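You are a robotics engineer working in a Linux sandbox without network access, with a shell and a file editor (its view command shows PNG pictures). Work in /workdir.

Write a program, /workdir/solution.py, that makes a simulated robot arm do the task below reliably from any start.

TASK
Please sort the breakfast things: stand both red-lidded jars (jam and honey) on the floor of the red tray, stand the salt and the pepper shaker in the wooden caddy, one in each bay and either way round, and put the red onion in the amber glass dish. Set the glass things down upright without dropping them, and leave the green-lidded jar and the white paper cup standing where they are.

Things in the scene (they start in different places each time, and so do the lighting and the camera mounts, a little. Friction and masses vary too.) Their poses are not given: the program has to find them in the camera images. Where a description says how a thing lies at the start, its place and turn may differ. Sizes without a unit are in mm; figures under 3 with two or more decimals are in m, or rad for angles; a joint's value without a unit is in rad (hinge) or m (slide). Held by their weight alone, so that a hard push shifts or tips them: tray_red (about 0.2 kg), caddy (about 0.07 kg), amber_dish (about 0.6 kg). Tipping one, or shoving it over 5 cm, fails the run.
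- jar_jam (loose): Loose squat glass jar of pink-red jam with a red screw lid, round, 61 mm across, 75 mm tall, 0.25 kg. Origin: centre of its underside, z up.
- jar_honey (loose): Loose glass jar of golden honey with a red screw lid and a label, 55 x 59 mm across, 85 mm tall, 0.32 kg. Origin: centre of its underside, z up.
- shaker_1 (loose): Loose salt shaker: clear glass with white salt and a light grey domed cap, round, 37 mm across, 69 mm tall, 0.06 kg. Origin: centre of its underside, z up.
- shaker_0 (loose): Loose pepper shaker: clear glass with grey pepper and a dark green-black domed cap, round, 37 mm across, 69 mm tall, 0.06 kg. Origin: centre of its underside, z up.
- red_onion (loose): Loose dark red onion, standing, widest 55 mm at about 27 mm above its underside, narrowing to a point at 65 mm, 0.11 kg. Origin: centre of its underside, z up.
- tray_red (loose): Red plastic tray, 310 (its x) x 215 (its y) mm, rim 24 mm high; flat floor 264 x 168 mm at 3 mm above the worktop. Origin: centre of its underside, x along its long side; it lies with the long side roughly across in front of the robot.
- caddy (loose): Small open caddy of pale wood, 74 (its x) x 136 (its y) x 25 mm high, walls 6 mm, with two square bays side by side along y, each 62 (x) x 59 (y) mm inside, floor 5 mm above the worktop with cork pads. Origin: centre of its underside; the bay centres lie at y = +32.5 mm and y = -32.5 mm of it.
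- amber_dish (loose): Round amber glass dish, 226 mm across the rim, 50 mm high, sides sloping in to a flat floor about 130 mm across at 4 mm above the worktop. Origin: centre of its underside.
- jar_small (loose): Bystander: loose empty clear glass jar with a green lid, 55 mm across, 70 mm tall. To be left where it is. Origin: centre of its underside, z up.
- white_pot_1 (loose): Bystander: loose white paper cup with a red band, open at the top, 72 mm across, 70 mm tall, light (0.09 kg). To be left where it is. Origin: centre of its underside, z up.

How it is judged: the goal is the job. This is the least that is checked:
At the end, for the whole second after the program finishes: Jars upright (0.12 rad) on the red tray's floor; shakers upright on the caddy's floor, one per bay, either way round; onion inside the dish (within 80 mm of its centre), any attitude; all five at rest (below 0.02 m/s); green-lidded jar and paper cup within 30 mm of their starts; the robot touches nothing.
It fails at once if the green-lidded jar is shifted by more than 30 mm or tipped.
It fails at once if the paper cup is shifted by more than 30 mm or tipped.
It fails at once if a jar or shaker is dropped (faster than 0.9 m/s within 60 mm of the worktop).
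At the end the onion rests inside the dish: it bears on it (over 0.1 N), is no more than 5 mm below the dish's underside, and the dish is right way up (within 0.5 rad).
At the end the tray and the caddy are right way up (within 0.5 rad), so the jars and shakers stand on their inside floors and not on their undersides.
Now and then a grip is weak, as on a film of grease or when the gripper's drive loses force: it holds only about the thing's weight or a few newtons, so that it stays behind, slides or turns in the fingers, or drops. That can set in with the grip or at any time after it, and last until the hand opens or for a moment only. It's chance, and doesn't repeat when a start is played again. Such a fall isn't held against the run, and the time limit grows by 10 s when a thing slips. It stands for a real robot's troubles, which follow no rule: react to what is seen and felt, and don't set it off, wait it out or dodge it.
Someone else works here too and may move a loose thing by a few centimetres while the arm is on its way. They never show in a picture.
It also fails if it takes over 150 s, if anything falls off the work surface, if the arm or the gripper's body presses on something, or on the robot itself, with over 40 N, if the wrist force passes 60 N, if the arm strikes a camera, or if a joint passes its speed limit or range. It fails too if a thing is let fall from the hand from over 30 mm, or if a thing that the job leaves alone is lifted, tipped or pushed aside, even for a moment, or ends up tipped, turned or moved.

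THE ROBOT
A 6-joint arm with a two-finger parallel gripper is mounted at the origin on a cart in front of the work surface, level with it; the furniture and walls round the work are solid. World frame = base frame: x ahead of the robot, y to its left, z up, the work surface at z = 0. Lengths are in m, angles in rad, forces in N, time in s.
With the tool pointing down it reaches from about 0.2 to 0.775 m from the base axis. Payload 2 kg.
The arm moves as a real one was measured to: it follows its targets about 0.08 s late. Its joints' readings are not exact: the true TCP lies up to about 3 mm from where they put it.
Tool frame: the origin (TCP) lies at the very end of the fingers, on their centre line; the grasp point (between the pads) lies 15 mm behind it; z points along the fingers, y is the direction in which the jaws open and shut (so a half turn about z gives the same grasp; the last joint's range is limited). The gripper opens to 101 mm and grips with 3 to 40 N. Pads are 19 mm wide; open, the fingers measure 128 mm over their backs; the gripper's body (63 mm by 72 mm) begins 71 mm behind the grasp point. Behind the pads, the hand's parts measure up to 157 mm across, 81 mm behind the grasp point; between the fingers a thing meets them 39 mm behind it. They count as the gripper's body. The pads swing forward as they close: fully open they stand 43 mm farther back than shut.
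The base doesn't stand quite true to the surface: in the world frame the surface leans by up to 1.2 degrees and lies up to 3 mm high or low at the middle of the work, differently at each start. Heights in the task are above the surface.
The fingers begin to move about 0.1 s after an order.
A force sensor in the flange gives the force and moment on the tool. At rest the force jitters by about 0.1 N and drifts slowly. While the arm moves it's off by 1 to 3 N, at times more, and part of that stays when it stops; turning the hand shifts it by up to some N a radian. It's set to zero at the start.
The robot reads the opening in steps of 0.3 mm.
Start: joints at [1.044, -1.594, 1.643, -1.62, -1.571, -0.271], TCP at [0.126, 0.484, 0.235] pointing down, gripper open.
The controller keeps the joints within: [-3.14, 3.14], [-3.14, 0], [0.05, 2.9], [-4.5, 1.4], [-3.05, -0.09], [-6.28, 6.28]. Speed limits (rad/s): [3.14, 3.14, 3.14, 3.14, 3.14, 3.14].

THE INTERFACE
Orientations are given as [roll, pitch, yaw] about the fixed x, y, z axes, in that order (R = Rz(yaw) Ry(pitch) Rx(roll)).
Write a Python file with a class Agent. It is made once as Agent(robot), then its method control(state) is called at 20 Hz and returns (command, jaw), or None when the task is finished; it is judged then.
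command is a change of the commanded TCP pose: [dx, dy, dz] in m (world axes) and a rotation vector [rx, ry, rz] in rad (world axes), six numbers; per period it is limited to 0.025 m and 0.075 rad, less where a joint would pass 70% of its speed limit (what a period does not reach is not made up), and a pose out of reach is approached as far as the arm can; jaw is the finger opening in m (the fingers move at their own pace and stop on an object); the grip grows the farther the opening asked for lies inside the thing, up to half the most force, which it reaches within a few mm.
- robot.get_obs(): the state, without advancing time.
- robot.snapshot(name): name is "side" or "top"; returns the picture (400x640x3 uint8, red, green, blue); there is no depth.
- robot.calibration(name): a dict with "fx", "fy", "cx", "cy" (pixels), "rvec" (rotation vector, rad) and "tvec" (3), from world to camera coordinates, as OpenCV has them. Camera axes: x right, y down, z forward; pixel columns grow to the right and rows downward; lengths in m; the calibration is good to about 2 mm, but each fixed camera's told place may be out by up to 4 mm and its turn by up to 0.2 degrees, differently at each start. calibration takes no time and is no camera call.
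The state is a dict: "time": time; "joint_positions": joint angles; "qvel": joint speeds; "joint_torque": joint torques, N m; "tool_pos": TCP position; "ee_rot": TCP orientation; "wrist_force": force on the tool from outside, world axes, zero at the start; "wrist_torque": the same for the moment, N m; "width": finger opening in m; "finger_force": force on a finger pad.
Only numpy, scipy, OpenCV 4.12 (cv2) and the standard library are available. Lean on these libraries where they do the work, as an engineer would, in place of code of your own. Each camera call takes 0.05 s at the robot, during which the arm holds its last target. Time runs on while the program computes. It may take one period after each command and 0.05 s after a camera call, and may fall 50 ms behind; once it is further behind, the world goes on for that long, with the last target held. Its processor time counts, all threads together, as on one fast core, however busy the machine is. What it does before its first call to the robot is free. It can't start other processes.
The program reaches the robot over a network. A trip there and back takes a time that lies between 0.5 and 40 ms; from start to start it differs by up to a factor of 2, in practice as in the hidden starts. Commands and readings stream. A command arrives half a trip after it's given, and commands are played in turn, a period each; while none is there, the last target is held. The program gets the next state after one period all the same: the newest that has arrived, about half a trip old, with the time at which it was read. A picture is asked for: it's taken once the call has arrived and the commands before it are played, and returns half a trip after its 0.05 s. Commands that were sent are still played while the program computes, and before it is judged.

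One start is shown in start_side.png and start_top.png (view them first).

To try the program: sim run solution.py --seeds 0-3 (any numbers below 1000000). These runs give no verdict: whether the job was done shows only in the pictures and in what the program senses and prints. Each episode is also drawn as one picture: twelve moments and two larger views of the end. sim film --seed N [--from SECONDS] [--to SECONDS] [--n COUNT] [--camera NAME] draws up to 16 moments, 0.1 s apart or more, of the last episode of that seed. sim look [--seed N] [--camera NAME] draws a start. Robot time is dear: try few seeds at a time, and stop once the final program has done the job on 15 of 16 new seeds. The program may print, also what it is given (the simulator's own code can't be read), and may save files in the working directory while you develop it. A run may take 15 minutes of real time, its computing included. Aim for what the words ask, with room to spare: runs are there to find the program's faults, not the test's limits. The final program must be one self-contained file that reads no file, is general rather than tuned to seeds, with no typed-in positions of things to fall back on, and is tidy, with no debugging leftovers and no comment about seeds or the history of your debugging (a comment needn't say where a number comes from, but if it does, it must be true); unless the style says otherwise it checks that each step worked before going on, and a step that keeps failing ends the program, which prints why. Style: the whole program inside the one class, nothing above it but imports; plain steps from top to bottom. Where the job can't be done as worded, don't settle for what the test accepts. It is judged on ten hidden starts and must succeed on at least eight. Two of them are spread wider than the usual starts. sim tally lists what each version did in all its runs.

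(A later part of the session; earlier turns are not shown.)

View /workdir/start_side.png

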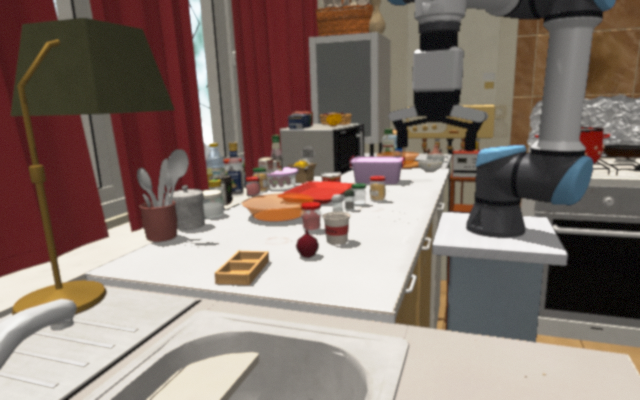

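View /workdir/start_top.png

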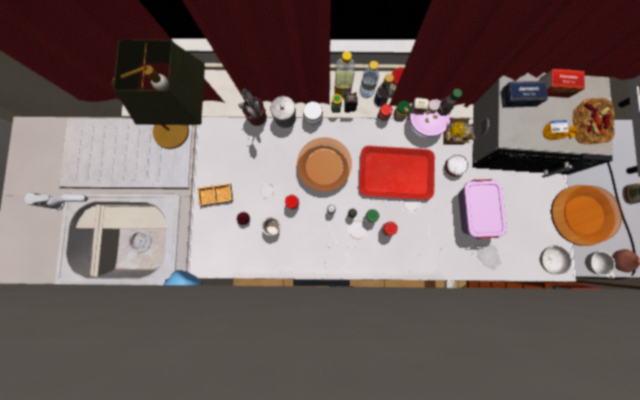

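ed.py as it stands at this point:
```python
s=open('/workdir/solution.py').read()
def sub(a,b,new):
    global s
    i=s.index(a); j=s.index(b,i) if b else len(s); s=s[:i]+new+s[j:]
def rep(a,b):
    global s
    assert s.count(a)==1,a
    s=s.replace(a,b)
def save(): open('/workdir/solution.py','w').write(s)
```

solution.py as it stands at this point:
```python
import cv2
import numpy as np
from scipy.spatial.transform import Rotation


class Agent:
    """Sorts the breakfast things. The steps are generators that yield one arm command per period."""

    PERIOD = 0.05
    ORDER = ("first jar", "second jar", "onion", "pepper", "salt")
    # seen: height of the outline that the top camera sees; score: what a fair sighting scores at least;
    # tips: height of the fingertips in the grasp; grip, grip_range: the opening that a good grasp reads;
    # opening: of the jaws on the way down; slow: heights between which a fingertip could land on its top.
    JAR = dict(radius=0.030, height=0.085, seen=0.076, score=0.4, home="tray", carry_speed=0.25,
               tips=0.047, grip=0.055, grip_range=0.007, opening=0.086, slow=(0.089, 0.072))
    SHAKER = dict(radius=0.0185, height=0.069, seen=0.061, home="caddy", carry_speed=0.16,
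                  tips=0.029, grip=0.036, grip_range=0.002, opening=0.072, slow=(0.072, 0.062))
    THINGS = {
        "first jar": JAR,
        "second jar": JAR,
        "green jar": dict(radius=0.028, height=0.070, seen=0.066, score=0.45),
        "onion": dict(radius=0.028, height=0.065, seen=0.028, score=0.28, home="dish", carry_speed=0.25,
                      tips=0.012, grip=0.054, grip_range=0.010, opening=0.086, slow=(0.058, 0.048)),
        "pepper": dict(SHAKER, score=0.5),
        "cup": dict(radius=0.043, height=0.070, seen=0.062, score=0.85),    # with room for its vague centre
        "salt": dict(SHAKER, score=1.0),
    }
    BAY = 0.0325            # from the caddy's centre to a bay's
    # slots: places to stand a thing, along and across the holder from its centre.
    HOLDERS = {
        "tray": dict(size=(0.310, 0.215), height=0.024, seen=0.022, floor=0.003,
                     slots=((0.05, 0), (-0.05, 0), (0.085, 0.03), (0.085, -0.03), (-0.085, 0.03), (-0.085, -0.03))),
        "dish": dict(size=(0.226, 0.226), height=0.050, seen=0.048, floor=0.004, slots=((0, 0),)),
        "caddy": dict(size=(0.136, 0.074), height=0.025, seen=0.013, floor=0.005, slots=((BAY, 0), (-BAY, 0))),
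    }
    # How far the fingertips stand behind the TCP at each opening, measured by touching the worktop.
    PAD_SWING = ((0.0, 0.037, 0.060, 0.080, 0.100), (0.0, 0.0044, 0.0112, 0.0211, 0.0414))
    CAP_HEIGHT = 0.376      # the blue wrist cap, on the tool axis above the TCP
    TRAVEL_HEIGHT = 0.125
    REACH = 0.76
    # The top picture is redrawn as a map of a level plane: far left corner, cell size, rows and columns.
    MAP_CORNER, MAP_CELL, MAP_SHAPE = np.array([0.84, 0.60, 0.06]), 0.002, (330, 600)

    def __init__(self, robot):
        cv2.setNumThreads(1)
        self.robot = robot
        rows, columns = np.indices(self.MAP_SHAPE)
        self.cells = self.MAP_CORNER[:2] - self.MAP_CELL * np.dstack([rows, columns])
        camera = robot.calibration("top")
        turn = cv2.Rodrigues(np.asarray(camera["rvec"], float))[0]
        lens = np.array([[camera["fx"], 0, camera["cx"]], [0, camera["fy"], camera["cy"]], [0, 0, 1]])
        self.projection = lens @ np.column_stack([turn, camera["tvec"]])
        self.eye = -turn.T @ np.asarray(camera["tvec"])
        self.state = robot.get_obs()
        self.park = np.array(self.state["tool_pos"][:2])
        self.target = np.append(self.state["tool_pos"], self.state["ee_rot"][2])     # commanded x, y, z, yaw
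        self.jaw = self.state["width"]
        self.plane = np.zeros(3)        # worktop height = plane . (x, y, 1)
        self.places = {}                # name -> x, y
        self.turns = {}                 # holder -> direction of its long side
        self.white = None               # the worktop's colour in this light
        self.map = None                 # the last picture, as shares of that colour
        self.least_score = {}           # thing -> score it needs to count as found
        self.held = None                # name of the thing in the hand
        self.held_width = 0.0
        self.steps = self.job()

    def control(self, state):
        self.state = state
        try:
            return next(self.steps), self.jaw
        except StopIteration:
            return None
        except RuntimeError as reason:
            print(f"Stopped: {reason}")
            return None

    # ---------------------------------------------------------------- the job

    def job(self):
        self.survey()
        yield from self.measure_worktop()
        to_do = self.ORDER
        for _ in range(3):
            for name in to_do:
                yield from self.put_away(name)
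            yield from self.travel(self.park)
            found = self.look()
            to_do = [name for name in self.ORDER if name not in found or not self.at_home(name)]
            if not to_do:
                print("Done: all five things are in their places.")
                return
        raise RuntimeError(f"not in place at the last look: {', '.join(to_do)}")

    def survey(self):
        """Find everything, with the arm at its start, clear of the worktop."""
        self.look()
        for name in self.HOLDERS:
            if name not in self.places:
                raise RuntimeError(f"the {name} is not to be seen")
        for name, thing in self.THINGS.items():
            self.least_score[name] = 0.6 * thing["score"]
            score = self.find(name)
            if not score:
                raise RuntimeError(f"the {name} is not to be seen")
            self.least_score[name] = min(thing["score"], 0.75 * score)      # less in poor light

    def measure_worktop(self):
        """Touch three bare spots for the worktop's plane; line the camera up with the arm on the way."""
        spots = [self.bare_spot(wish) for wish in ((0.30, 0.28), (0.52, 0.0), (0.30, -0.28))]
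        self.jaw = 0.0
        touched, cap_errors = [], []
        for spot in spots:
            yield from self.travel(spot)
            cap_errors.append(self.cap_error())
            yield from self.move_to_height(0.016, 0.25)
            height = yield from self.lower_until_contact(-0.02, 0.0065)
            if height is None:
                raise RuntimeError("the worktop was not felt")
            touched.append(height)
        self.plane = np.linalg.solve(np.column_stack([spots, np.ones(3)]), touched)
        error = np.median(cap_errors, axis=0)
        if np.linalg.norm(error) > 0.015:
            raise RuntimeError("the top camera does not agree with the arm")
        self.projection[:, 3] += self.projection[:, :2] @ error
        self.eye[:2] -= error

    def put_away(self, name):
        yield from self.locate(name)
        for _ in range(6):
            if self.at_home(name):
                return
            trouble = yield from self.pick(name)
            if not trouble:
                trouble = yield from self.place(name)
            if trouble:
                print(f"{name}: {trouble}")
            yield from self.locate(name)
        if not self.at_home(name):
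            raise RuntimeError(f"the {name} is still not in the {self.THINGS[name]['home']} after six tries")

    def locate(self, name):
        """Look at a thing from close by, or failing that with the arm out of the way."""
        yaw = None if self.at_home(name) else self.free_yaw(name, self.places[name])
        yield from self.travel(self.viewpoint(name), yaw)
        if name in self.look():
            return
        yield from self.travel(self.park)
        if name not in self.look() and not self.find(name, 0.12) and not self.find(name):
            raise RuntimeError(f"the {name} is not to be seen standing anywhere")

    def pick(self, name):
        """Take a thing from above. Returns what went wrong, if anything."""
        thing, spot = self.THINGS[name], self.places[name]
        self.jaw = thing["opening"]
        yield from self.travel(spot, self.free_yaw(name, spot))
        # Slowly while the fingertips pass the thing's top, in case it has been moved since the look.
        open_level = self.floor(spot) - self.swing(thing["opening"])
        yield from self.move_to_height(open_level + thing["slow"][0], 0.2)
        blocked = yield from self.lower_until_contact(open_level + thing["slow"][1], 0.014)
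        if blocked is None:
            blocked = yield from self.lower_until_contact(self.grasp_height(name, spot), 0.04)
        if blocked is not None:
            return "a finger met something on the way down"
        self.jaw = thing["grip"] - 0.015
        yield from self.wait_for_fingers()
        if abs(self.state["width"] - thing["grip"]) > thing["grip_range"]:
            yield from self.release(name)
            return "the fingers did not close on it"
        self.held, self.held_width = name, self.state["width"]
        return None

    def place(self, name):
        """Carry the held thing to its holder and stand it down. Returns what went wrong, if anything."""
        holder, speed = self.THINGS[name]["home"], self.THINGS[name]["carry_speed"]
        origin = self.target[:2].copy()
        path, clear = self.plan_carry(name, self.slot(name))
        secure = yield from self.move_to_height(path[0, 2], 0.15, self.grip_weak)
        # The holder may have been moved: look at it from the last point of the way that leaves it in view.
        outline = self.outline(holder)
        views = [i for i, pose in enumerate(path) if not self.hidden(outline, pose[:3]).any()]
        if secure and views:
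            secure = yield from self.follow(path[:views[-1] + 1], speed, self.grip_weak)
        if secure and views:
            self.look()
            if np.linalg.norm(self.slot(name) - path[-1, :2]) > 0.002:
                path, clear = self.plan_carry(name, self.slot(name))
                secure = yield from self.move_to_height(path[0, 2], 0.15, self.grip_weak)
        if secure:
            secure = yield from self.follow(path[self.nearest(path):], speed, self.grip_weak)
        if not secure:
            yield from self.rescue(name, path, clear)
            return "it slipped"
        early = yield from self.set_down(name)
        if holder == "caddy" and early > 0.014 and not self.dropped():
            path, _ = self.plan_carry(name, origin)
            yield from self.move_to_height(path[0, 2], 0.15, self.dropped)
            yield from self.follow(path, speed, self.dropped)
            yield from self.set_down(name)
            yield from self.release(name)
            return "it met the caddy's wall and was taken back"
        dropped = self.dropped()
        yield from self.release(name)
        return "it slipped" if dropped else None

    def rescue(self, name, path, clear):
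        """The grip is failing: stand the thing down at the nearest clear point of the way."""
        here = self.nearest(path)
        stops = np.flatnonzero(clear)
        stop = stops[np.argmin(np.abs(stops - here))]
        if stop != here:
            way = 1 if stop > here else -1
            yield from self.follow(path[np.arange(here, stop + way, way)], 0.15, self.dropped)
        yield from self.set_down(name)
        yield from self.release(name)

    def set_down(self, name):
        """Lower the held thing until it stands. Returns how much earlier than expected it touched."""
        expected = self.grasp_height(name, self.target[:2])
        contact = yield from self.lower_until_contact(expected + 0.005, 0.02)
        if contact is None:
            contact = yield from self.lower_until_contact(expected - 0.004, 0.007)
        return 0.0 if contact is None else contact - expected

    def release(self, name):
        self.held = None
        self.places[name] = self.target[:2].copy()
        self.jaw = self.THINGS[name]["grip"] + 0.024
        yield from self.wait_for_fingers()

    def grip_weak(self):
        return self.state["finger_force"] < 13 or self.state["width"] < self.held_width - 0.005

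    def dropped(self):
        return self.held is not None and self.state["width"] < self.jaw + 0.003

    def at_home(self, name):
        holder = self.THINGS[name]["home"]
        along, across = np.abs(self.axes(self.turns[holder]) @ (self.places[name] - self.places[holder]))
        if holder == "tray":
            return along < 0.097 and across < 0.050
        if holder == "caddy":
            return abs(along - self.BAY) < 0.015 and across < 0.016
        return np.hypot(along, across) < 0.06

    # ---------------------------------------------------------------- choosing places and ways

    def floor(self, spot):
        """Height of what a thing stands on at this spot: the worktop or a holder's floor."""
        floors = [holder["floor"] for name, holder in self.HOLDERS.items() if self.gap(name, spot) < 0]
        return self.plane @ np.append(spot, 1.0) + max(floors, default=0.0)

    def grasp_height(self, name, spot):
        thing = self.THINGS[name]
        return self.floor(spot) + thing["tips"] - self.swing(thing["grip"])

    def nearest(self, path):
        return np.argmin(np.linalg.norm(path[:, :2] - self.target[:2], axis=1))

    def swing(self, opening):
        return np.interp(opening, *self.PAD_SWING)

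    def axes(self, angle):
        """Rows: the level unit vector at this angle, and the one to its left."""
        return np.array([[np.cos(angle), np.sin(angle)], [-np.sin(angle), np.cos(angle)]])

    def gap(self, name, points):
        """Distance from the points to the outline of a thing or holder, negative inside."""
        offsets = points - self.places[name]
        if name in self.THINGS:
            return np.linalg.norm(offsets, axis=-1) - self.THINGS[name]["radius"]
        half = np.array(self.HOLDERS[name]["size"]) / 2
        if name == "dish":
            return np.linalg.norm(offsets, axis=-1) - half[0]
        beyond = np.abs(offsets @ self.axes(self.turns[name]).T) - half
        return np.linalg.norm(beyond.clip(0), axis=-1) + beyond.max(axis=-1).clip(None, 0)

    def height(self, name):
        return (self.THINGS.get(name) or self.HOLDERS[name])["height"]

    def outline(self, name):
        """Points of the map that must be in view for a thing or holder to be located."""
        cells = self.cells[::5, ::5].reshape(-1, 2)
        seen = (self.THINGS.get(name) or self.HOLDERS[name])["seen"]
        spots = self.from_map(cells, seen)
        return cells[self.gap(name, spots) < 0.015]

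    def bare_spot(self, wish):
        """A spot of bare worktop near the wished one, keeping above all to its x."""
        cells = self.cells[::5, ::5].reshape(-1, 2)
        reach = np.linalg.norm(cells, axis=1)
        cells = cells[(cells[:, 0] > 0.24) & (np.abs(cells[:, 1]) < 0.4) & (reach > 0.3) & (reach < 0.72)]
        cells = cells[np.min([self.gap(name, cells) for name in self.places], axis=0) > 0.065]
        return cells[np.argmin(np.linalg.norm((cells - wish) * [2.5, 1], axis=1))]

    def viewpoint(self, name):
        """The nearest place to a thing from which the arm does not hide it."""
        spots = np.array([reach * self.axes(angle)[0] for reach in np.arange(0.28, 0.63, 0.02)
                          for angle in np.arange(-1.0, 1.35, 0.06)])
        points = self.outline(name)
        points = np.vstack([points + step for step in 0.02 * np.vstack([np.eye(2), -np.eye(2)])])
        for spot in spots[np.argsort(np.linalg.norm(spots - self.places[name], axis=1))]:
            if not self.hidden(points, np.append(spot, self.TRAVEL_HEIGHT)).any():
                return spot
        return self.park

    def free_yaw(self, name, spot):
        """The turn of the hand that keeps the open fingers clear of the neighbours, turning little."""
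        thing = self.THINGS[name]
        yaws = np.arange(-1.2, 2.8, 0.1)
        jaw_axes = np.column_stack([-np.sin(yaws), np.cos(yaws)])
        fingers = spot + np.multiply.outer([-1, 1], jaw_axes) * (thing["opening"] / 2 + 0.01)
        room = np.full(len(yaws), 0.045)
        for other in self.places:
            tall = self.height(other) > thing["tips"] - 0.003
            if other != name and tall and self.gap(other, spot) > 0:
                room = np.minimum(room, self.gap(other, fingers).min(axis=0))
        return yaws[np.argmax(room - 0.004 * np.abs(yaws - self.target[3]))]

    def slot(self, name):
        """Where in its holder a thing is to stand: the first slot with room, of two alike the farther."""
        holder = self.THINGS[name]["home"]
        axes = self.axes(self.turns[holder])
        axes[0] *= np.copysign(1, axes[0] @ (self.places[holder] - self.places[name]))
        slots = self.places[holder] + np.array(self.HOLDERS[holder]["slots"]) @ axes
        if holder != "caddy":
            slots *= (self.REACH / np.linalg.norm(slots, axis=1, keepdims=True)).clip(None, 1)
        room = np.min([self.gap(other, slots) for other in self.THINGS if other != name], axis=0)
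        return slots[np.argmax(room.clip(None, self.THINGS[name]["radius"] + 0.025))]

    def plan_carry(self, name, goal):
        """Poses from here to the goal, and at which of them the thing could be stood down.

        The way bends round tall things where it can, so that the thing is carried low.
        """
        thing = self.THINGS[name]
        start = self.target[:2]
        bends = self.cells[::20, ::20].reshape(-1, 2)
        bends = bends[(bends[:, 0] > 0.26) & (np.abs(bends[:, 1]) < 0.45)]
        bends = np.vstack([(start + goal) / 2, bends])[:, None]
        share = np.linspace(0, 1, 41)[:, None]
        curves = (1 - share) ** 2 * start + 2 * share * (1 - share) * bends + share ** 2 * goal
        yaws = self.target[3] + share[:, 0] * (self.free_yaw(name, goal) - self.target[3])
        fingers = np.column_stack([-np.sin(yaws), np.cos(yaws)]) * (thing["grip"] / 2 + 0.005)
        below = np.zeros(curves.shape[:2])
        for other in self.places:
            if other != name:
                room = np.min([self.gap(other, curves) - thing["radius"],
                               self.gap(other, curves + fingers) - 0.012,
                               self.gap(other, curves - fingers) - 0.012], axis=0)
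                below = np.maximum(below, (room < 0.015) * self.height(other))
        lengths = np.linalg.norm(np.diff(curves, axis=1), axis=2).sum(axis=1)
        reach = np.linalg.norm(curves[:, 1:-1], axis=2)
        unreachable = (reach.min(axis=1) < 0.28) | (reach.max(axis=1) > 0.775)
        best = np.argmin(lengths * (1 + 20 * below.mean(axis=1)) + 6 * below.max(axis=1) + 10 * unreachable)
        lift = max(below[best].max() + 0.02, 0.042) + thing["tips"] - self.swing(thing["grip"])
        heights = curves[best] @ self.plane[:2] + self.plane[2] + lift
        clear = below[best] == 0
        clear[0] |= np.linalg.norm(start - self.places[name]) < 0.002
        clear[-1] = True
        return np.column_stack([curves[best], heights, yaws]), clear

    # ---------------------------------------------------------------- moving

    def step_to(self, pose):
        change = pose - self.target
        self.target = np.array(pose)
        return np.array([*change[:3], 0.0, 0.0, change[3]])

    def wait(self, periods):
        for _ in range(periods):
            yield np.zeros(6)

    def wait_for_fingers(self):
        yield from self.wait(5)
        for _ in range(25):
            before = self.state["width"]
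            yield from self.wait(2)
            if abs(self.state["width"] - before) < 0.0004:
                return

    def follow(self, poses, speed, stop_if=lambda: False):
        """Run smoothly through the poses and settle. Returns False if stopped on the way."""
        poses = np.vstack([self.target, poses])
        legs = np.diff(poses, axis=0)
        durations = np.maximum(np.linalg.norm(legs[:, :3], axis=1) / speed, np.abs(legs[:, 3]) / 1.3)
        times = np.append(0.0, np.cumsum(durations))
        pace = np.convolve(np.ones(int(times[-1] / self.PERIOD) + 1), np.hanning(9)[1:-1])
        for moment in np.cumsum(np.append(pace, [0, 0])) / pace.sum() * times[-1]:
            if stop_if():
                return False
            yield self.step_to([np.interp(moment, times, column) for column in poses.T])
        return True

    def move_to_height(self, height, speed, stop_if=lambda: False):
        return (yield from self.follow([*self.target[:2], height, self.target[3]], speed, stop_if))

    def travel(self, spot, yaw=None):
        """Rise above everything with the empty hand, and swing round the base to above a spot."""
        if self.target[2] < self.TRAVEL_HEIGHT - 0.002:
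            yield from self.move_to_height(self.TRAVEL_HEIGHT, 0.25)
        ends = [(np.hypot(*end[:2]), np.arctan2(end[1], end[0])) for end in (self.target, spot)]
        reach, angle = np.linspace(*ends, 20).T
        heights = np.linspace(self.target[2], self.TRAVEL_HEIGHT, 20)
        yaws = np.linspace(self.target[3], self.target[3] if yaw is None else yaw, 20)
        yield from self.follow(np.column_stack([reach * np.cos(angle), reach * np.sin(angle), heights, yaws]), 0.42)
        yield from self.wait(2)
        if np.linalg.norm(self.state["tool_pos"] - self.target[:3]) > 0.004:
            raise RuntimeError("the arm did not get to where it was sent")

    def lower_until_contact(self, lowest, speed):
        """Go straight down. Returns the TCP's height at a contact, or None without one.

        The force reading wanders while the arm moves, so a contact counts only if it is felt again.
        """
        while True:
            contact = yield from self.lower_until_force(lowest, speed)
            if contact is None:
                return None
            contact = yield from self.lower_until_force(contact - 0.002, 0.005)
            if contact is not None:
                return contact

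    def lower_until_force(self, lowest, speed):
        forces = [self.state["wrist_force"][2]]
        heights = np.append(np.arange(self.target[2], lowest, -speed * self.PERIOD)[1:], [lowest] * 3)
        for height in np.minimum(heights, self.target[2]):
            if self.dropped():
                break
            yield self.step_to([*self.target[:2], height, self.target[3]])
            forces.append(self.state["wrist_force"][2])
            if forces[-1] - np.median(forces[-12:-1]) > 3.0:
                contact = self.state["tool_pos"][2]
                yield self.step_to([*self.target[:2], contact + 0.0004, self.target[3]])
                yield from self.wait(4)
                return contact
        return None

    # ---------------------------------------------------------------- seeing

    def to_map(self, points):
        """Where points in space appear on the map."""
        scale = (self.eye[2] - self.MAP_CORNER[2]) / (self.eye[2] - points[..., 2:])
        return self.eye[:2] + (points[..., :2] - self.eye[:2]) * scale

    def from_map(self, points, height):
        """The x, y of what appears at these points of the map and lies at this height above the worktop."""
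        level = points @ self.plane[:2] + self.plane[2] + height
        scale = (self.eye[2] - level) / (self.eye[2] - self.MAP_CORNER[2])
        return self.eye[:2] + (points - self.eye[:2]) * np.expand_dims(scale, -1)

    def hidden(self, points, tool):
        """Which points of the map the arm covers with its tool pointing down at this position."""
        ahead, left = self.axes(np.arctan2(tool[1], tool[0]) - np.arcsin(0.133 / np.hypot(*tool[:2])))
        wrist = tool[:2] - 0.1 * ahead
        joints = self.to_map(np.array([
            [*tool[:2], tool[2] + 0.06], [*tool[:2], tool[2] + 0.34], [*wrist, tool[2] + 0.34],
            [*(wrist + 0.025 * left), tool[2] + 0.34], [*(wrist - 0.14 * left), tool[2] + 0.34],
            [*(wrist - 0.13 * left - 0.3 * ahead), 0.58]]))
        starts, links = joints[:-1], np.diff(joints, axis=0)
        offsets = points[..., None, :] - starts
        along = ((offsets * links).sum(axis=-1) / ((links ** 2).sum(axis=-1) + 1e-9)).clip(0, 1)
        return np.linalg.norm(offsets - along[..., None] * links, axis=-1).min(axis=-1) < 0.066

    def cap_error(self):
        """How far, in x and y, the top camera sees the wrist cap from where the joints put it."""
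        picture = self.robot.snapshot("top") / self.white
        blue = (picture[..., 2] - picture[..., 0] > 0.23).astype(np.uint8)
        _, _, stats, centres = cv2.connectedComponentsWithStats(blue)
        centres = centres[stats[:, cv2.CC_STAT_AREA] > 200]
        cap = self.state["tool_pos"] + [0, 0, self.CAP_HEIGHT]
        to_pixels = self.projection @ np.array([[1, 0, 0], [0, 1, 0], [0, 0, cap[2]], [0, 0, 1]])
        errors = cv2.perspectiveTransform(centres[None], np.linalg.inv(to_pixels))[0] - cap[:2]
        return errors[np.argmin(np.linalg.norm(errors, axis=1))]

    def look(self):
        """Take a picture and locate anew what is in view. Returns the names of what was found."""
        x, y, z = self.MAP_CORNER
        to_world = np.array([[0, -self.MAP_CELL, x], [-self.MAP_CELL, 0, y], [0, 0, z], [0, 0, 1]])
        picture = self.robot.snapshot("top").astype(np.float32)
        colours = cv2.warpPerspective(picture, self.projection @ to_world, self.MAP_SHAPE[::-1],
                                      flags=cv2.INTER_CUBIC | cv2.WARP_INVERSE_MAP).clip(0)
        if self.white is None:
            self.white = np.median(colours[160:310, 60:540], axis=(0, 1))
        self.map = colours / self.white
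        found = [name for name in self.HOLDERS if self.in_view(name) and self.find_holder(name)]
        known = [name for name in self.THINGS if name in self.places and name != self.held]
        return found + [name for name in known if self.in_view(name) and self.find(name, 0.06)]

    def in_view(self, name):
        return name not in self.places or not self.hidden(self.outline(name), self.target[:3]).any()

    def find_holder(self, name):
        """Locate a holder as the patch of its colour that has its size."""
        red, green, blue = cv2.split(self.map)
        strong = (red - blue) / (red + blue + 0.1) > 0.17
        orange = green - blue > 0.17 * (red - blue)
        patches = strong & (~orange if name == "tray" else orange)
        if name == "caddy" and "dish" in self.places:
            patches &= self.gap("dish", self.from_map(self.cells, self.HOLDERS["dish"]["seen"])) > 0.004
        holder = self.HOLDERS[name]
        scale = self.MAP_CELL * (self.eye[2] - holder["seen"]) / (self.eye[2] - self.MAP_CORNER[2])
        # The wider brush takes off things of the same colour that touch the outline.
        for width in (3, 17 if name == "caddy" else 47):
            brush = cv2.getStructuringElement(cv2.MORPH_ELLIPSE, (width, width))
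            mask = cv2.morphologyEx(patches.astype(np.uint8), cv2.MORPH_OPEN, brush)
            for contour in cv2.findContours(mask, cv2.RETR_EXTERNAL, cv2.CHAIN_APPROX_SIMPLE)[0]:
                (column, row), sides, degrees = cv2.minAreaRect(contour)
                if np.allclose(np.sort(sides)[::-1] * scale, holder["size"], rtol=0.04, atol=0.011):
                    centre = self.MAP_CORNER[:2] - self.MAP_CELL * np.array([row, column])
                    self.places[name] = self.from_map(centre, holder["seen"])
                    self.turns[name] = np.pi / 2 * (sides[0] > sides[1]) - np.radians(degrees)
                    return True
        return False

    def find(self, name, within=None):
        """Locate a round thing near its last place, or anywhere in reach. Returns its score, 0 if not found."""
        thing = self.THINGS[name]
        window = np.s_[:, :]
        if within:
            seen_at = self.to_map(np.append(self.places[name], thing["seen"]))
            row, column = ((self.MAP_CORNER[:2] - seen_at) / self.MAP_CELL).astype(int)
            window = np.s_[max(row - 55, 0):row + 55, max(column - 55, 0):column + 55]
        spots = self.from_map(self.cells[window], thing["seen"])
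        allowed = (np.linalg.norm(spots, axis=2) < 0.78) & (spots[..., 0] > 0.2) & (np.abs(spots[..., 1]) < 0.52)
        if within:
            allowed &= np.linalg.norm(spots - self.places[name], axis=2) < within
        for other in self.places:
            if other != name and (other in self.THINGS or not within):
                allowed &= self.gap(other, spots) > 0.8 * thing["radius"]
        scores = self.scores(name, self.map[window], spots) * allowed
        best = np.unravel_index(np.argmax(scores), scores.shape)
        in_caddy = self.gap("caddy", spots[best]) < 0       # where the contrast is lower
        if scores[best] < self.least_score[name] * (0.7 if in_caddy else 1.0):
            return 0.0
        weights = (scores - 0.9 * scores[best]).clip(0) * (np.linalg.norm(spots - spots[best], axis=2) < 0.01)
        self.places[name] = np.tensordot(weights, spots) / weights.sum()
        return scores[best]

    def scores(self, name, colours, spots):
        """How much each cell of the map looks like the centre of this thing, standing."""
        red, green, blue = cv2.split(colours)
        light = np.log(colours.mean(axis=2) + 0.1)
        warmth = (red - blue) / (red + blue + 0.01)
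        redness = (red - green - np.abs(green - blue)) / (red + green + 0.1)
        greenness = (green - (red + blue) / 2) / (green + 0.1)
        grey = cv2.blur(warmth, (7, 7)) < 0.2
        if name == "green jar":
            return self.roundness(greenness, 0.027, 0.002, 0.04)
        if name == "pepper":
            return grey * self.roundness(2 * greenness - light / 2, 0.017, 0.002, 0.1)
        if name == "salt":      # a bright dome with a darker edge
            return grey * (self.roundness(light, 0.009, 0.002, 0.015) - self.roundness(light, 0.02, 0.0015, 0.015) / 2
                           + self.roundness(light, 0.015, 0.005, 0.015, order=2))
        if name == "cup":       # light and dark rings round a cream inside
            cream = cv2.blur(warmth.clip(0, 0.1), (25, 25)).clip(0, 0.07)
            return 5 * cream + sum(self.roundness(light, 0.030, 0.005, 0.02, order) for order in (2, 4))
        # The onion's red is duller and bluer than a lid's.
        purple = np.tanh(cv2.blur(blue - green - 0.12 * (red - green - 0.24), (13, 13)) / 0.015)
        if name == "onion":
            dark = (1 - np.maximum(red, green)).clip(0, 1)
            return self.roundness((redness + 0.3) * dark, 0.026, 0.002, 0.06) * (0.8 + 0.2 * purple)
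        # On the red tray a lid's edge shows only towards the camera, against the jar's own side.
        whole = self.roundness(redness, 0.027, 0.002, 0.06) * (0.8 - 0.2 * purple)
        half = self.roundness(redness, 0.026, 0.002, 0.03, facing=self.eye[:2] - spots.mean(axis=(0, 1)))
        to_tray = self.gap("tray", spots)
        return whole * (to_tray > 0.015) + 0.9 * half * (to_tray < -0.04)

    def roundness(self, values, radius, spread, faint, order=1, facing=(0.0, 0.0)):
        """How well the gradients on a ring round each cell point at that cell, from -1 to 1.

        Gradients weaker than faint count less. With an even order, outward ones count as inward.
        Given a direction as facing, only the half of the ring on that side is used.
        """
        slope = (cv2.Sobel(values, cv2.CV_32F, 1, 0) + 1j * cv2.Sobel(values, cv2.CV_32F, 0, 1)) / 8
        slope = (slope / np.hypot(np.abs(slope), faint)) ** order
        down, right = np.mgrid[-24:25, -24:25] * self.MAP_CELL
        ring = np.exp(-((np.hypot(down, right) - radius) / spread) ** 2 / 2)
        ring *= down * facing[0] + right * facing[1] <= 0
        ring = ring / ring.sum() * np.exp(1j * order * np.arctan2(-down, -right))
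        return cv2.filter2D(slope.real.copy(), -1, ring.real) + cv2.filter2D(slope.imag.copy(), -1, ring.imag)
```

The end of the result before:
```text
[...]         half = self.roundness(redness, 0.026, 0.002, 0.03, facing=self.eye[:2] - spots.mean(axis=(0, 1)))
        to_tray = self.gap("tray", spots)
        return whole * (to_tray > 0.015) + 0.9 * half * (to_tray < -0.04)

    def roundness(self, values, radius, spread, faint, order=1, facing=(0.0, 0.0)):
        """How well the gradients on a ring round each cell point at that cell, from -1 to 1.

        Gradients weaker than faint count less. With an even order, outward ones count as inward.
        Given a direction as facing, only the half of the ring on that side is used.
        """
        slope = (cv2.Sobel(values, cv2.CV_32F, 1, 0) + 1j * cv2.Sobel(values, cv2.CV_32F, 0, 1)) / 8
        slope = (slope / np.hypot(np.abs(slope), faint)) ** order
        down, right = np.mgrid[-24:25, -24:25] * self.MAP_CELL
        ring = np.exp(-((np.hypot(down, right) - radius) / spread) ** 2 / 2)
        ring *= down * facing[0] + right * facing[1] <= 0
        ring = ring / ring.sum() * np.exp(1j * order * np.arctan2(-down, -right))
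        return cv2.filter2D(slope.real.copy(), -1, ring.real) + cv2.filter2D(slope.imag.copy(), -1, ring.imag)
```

```bash
cd /workdir; python3 - <<'E'
from ed import *
rep('from scipy.spatial.transform import Rotation\n','')
rep('''        return self.state["finger_force"] < 13 or''','''        """A sound grip presses with 16 N or more and keeps its width."""
        return self.state["finger_force"] < 12 or''')
rep('''        """Which points of the map the arm covers with its tool pointing down at this position."""''','''        """Which points of the map the arm covers with its tool pointing down at this position.

        The arm is taken as a thick line from the hand up through the wrist and along the forearm.
        """''')
rep('''    def put_away(self, name):
''','''    def put_away(self, name):
        """Pick, place and look, until the thing is seen in its holder."""
''')
save()
E
sim run solution.py --seeds 1000-1003
```

```text
seed 1000: ran (98.37 s, 1.15 s of it while the program computed)
  peaks (forces smoothed over 0.04 s; joint_speed as a share of its limit): {'wrist_N': 13.16, 'joint_speed': 0.39}; upsets: ['jar_jam was moved 30 mm at 2.9 s']
  printed:
    Done: all five things are in their places.
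seed 1001: ran (97.14 s, 1.12 s of it while the program computed)
  peaks (forces smoothed over 0.04 s; joint_speed as a share of its limit): {'wrist_N': 24.89, 'joint_speed': 0.35}; upsets: ['jar_jam was moved 31 mm at 7.6 s']
  printed:
    Done: all five things are in their places.
seed 1002: ran (93.2 s, 0.68 s of it while the program computed)
  peaks (forces smoothed over 0.04 s; joint_speed as a share of its limit): {'wrist_N': 15.97, 'joint_speed': 0.42}
  printed:
    Done: all five things are in their places.
seed 1003: ran (114.67 s, 0.76 s of it while the program computed)
  peaks (forces smoothed over 0.04 s; joint_speed as a share of its limit): {'wrist_N': 17.96, 'joint_speed': 0.36}; upsets: ['jar_jam was moved 34 mm at 7.6 s']
  printed:
    pepper: it slipped
    Done: all five things are in their places.
seed 1000 drawn, picture: /workdir/pics/film_21_1000.png
seed 1001 drawn, picture: /workdir/pics/film_21_1001.png
seed 1002 drawn, picture: /workdir/pics/film_21_1002.png
seed 1003 drawn, picture: /workdir/pics/film_21_1003.png
4 run
```

```bash
cd /workdir; cat > ends.py <<'E'
import sys,glob,cv2,numpy as np
ims=[]
for s in sys.argv[1:]:
    f=sorted(glob.glob(f'pics/film_*_{s}.png'),key=lambda x:int(x.split('_')[1]))[-1]; im=cv2.imread(f)
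    a=cv2.resize(im[790:990,150:490],None,fx=1.5,fy=1.5,interpolation=cv2.INTER_CUBIC); b=cv2.resize(im[850:990,730:970],(514,300),interpolation=cv2.INTER_CUBIC)
    cv2.putText(a,s,(5,25),0,.8,(0,255,0),2); ims.append(np.hstack([a,b]))
cv2.imwrite('m0.png',np.vstack([np.hstack(ims[i:i+2]) for i in range(0,len(ims),2)]))
E
sim run solution.py --seeds 1004-1007; python3 ends.py $(seq 1000 1007)
```

View /workdir/m0.png

```text
seed 1004: ran (104.86 s, 0.64 s of it while the program computed)
  peaks (forces smoothed over 0.04 s; joint_speed as a share of its limit): {'wrist_N': 16.81, 'joint_speed': 0.58}; upsets: ['jar_jam was moved 32 mm at 1.2 s']
  printed:
    Done: all five things are in their places.
seed 1005: ran (114.82 s, 0.82 s of it while the program computed)
  peaks (forces smoothed over 0.04 s; joint_speed as a share of its limit): {'wrist_N': 20.45, 'joint_speed': 0.35}
  printed:
    first jar: it slipped
    first jar: it slipped
    Done: all five things are in their places.
seed 1006: ran (108.42 s, 0.86 s of it while the program computed)
  peaks (forces smoothed over 0.04 s; joint_speed as a share of its limit): {'wrist_N': 15.77, 'joint_speed': 0.68}; upsets: ['jar_jam was moved 27 mm at 2.4 s']
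  printed:
    second jar: it slipped
    Done: all five things are in their places.
seed 1007: ran (101.22 s, 0.97 s of it while the program computed)
  peaks (forces smoothed over 0.04 s; joint_speed as a share of its limit): {'wrist_N': 22.68, 'joint_speed': 0.47}; upsets: ['jar_jam was moved 19 mm at 1.7 s']
  printed:
    salt: it slipped
    Done: all five things are in their places.
seed 1004 drawn, picture: /workdir/pics/film_25_1004.png
seed 1005 drawn, picture: /workdir/pics/film_25_1005.png
seed 1006 drawn, picture: /workdir/pics/film_25_1006.png
seed 1007 drawn, picture: /workdir/pics/film_25_1007.png
4 run
```

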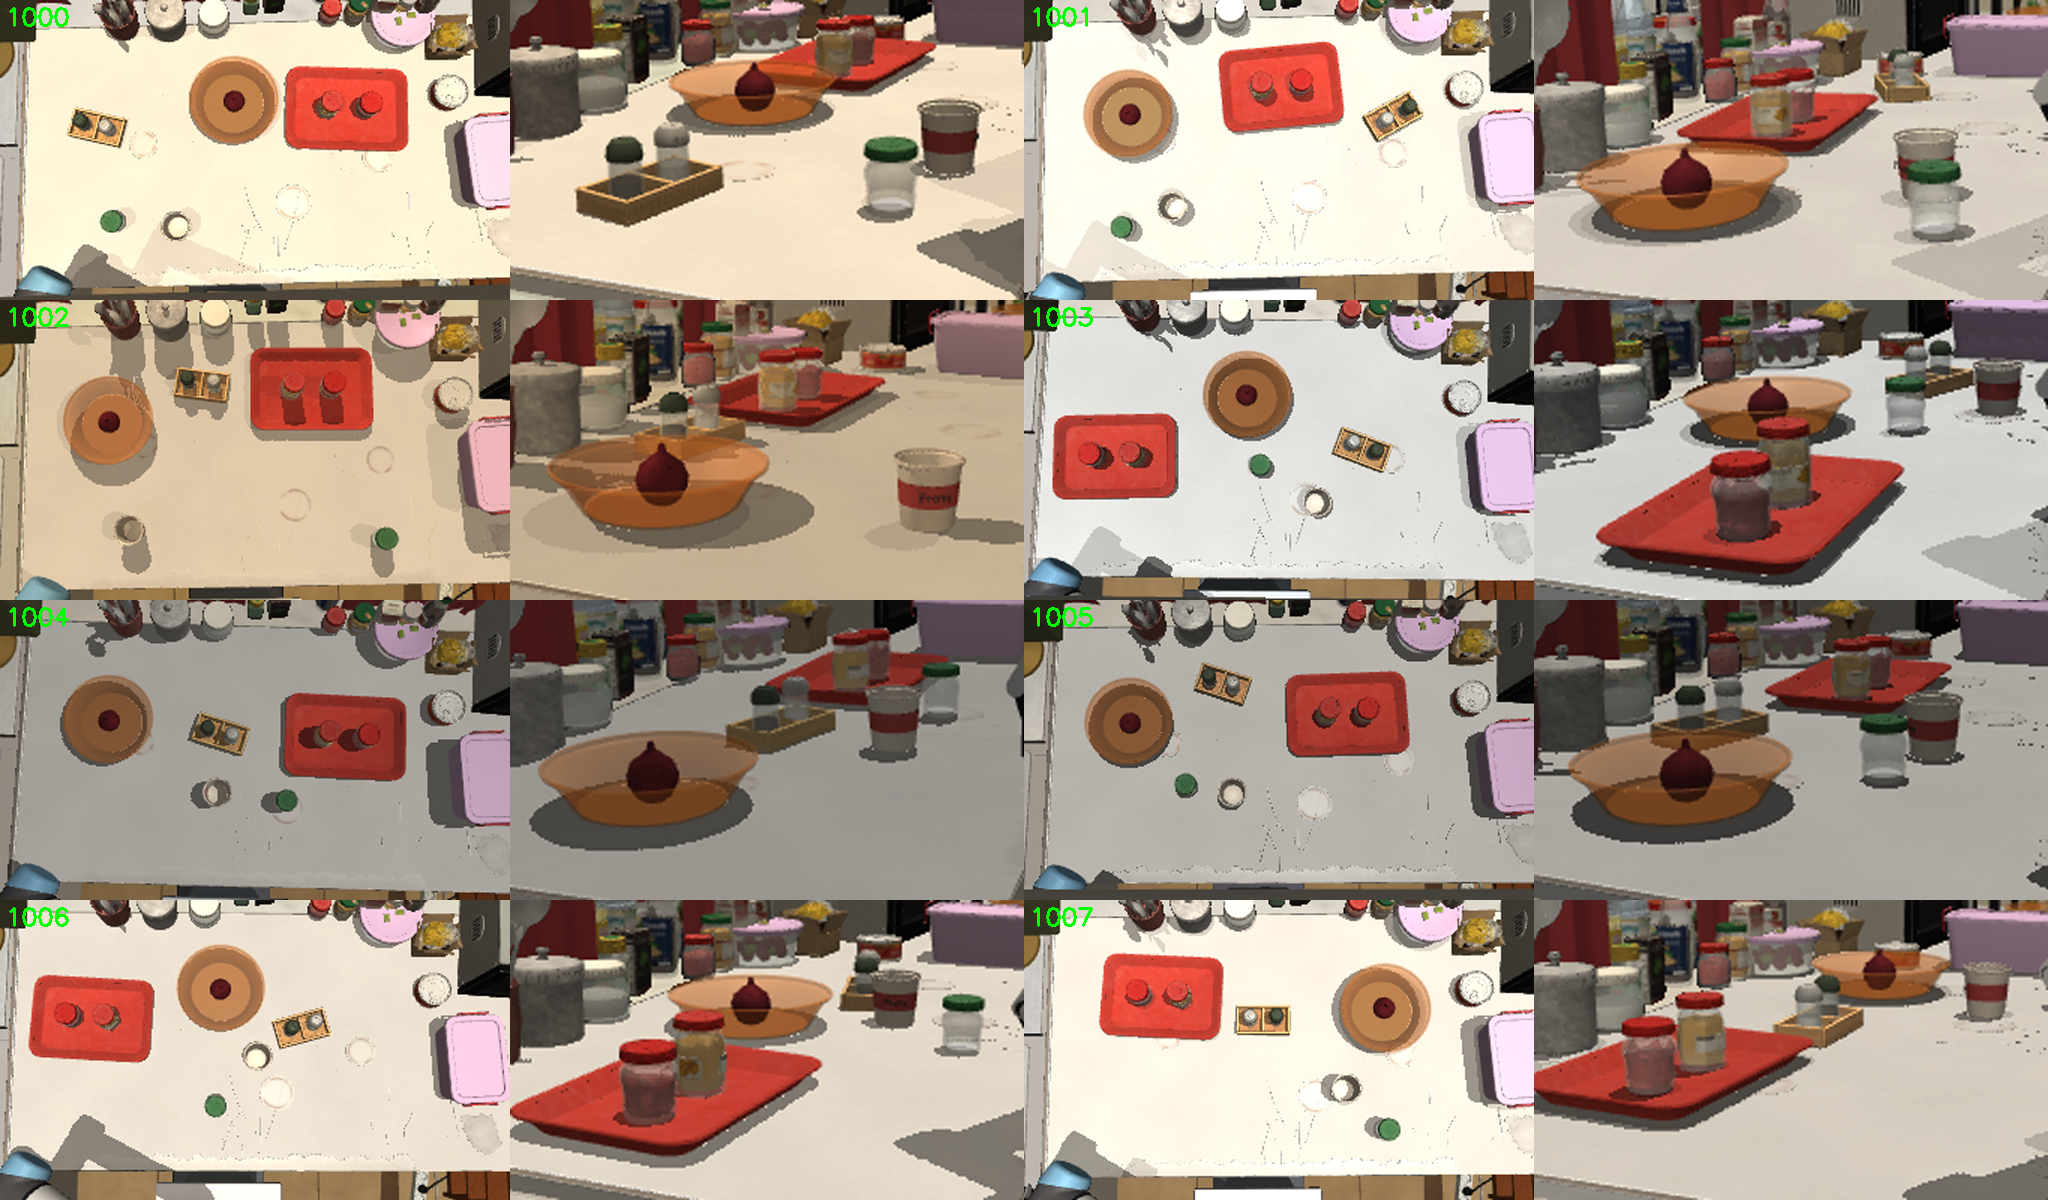

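```bash
cd /workdir; python3 - <<'E'
from ed import *
rep('''        durations = np.maximum(np.linalg.norm(legs[:, :3], axis=1) / speed, np.abs(legs[:, 3]) / 1.3)
''','''        # The base joint and the last one, which undoes its turn, must stay below the controller's limit.
        swings = np.diff(self.base_angle(poses.T))
        durations = np.max([np.linalg.norm(legs[:, :3], axis=1) / speed, np.abs(legs[:, 3]) / 1.3,
                            np.abs(swings) / 1.7, np.abs(swings - legs[:, 3]) / 1.7], axis=0)
''')
rep('''self.axes(np.arctan2(tool[1], tool[0]) - np.arcsin(0.133 / np.hypot(*tool[:2])))''','self.axes(self.base_angle(tool))')
rep('''    def step_to(self''','''    def base_angle(self, tool):
        """The base joint's angle with the tool pointing down; the wrist sets the tool 133 mm to the left."""
        return np.arctan2(tool[1], tool[0]) - np.arcsin(0.133 / np.hypot(tool[0], tool[1]))

    def step_to(self''')
sub('        ends = [(np.hypot','    def lower_until_contact','''        yaw = self.target[3] if yaw is None else yaw
        for _ in range(2):
            start = [np.hypot(*self.target[:2]), np.arctan2(self.target[1], self.target[0]), *self.target[2:]]
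            end = [np.hypot(*spot), np.arctan2(spot[1], spot[0]), self.TRAVEL_HEIGHT, yaw]
            reach, angle, heights, yaws = np.linspace(start, end, 20).T
            yield from self.follow(np.column_stack([reach * np.cos(angle), reach * np.sin(angle), heights, yaws]), 0.42)
            yield from self.wait(2)
            if np.linalg.norm(self.state["tool_pos"] - self.target[:3]) < 0.003:
                return
            yield from self.wait(6)
            self.target = np.append(self.state["tool_pos"], self.state["ee_rot"][2])
        raise RuntimeError("the arm does not get to where it is sent")

''')
save()
E
awk 'length>120' solution.py; sim run solution.py --seeds 2000-2003
```

```text
seed 2000: ran (94.19 s, 0.56 s of it while the program computed)
  peaks (forces smoothed over 0.04 s; joint_speed as a share of its limit): {'wrist_N': 22.01, 'joint_speed': 0.51}; upsets: ['jar_jam was moved 18 mm at 7.5 s']
  printed:
    Done: all five things are in their places.
seed 2001: ran (99.28 s, 0.86 s of it while the program computed)
  peaks (forces smoothed over 0.04 s; joint_speed as a share of its limit): {'wrist_N': 15.83, 'joint_speed': 0.35}
  printed:
    Done: all five things are in their places.
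seed 2002: ran (100.41 s, 0.88 s of it while the program computed)
  peaks (forces smoothed over 0.04 s; joint_speed as a share of its limit): {'wrist_N': 16.49, 'joint_speed': 0.34}
  printed:
    pepper: it slipped
    Done: all five things are in their places.
seed 2003: ran (96.76 s, 0.57 s of it while the program computed)
  peaks (forces smoothed over 0.04 s; joint_speed as a share of its limit): {'wrist_N': 15.83, 'joint_speed': 0.32}
  printed:
    Done: all five things are in their places.
seed 2000 drawn, picture: /workdir/pics/film_29_2000.png
seed 2001 drawn, picture: /workdir/pics/film_29_2001.png
seed 2002 drawn, picture: /workdir/pics/film_29_2002.png
seed 2003 drawn, picture: /workdir/pics/film_29_2003.png
4 run
```

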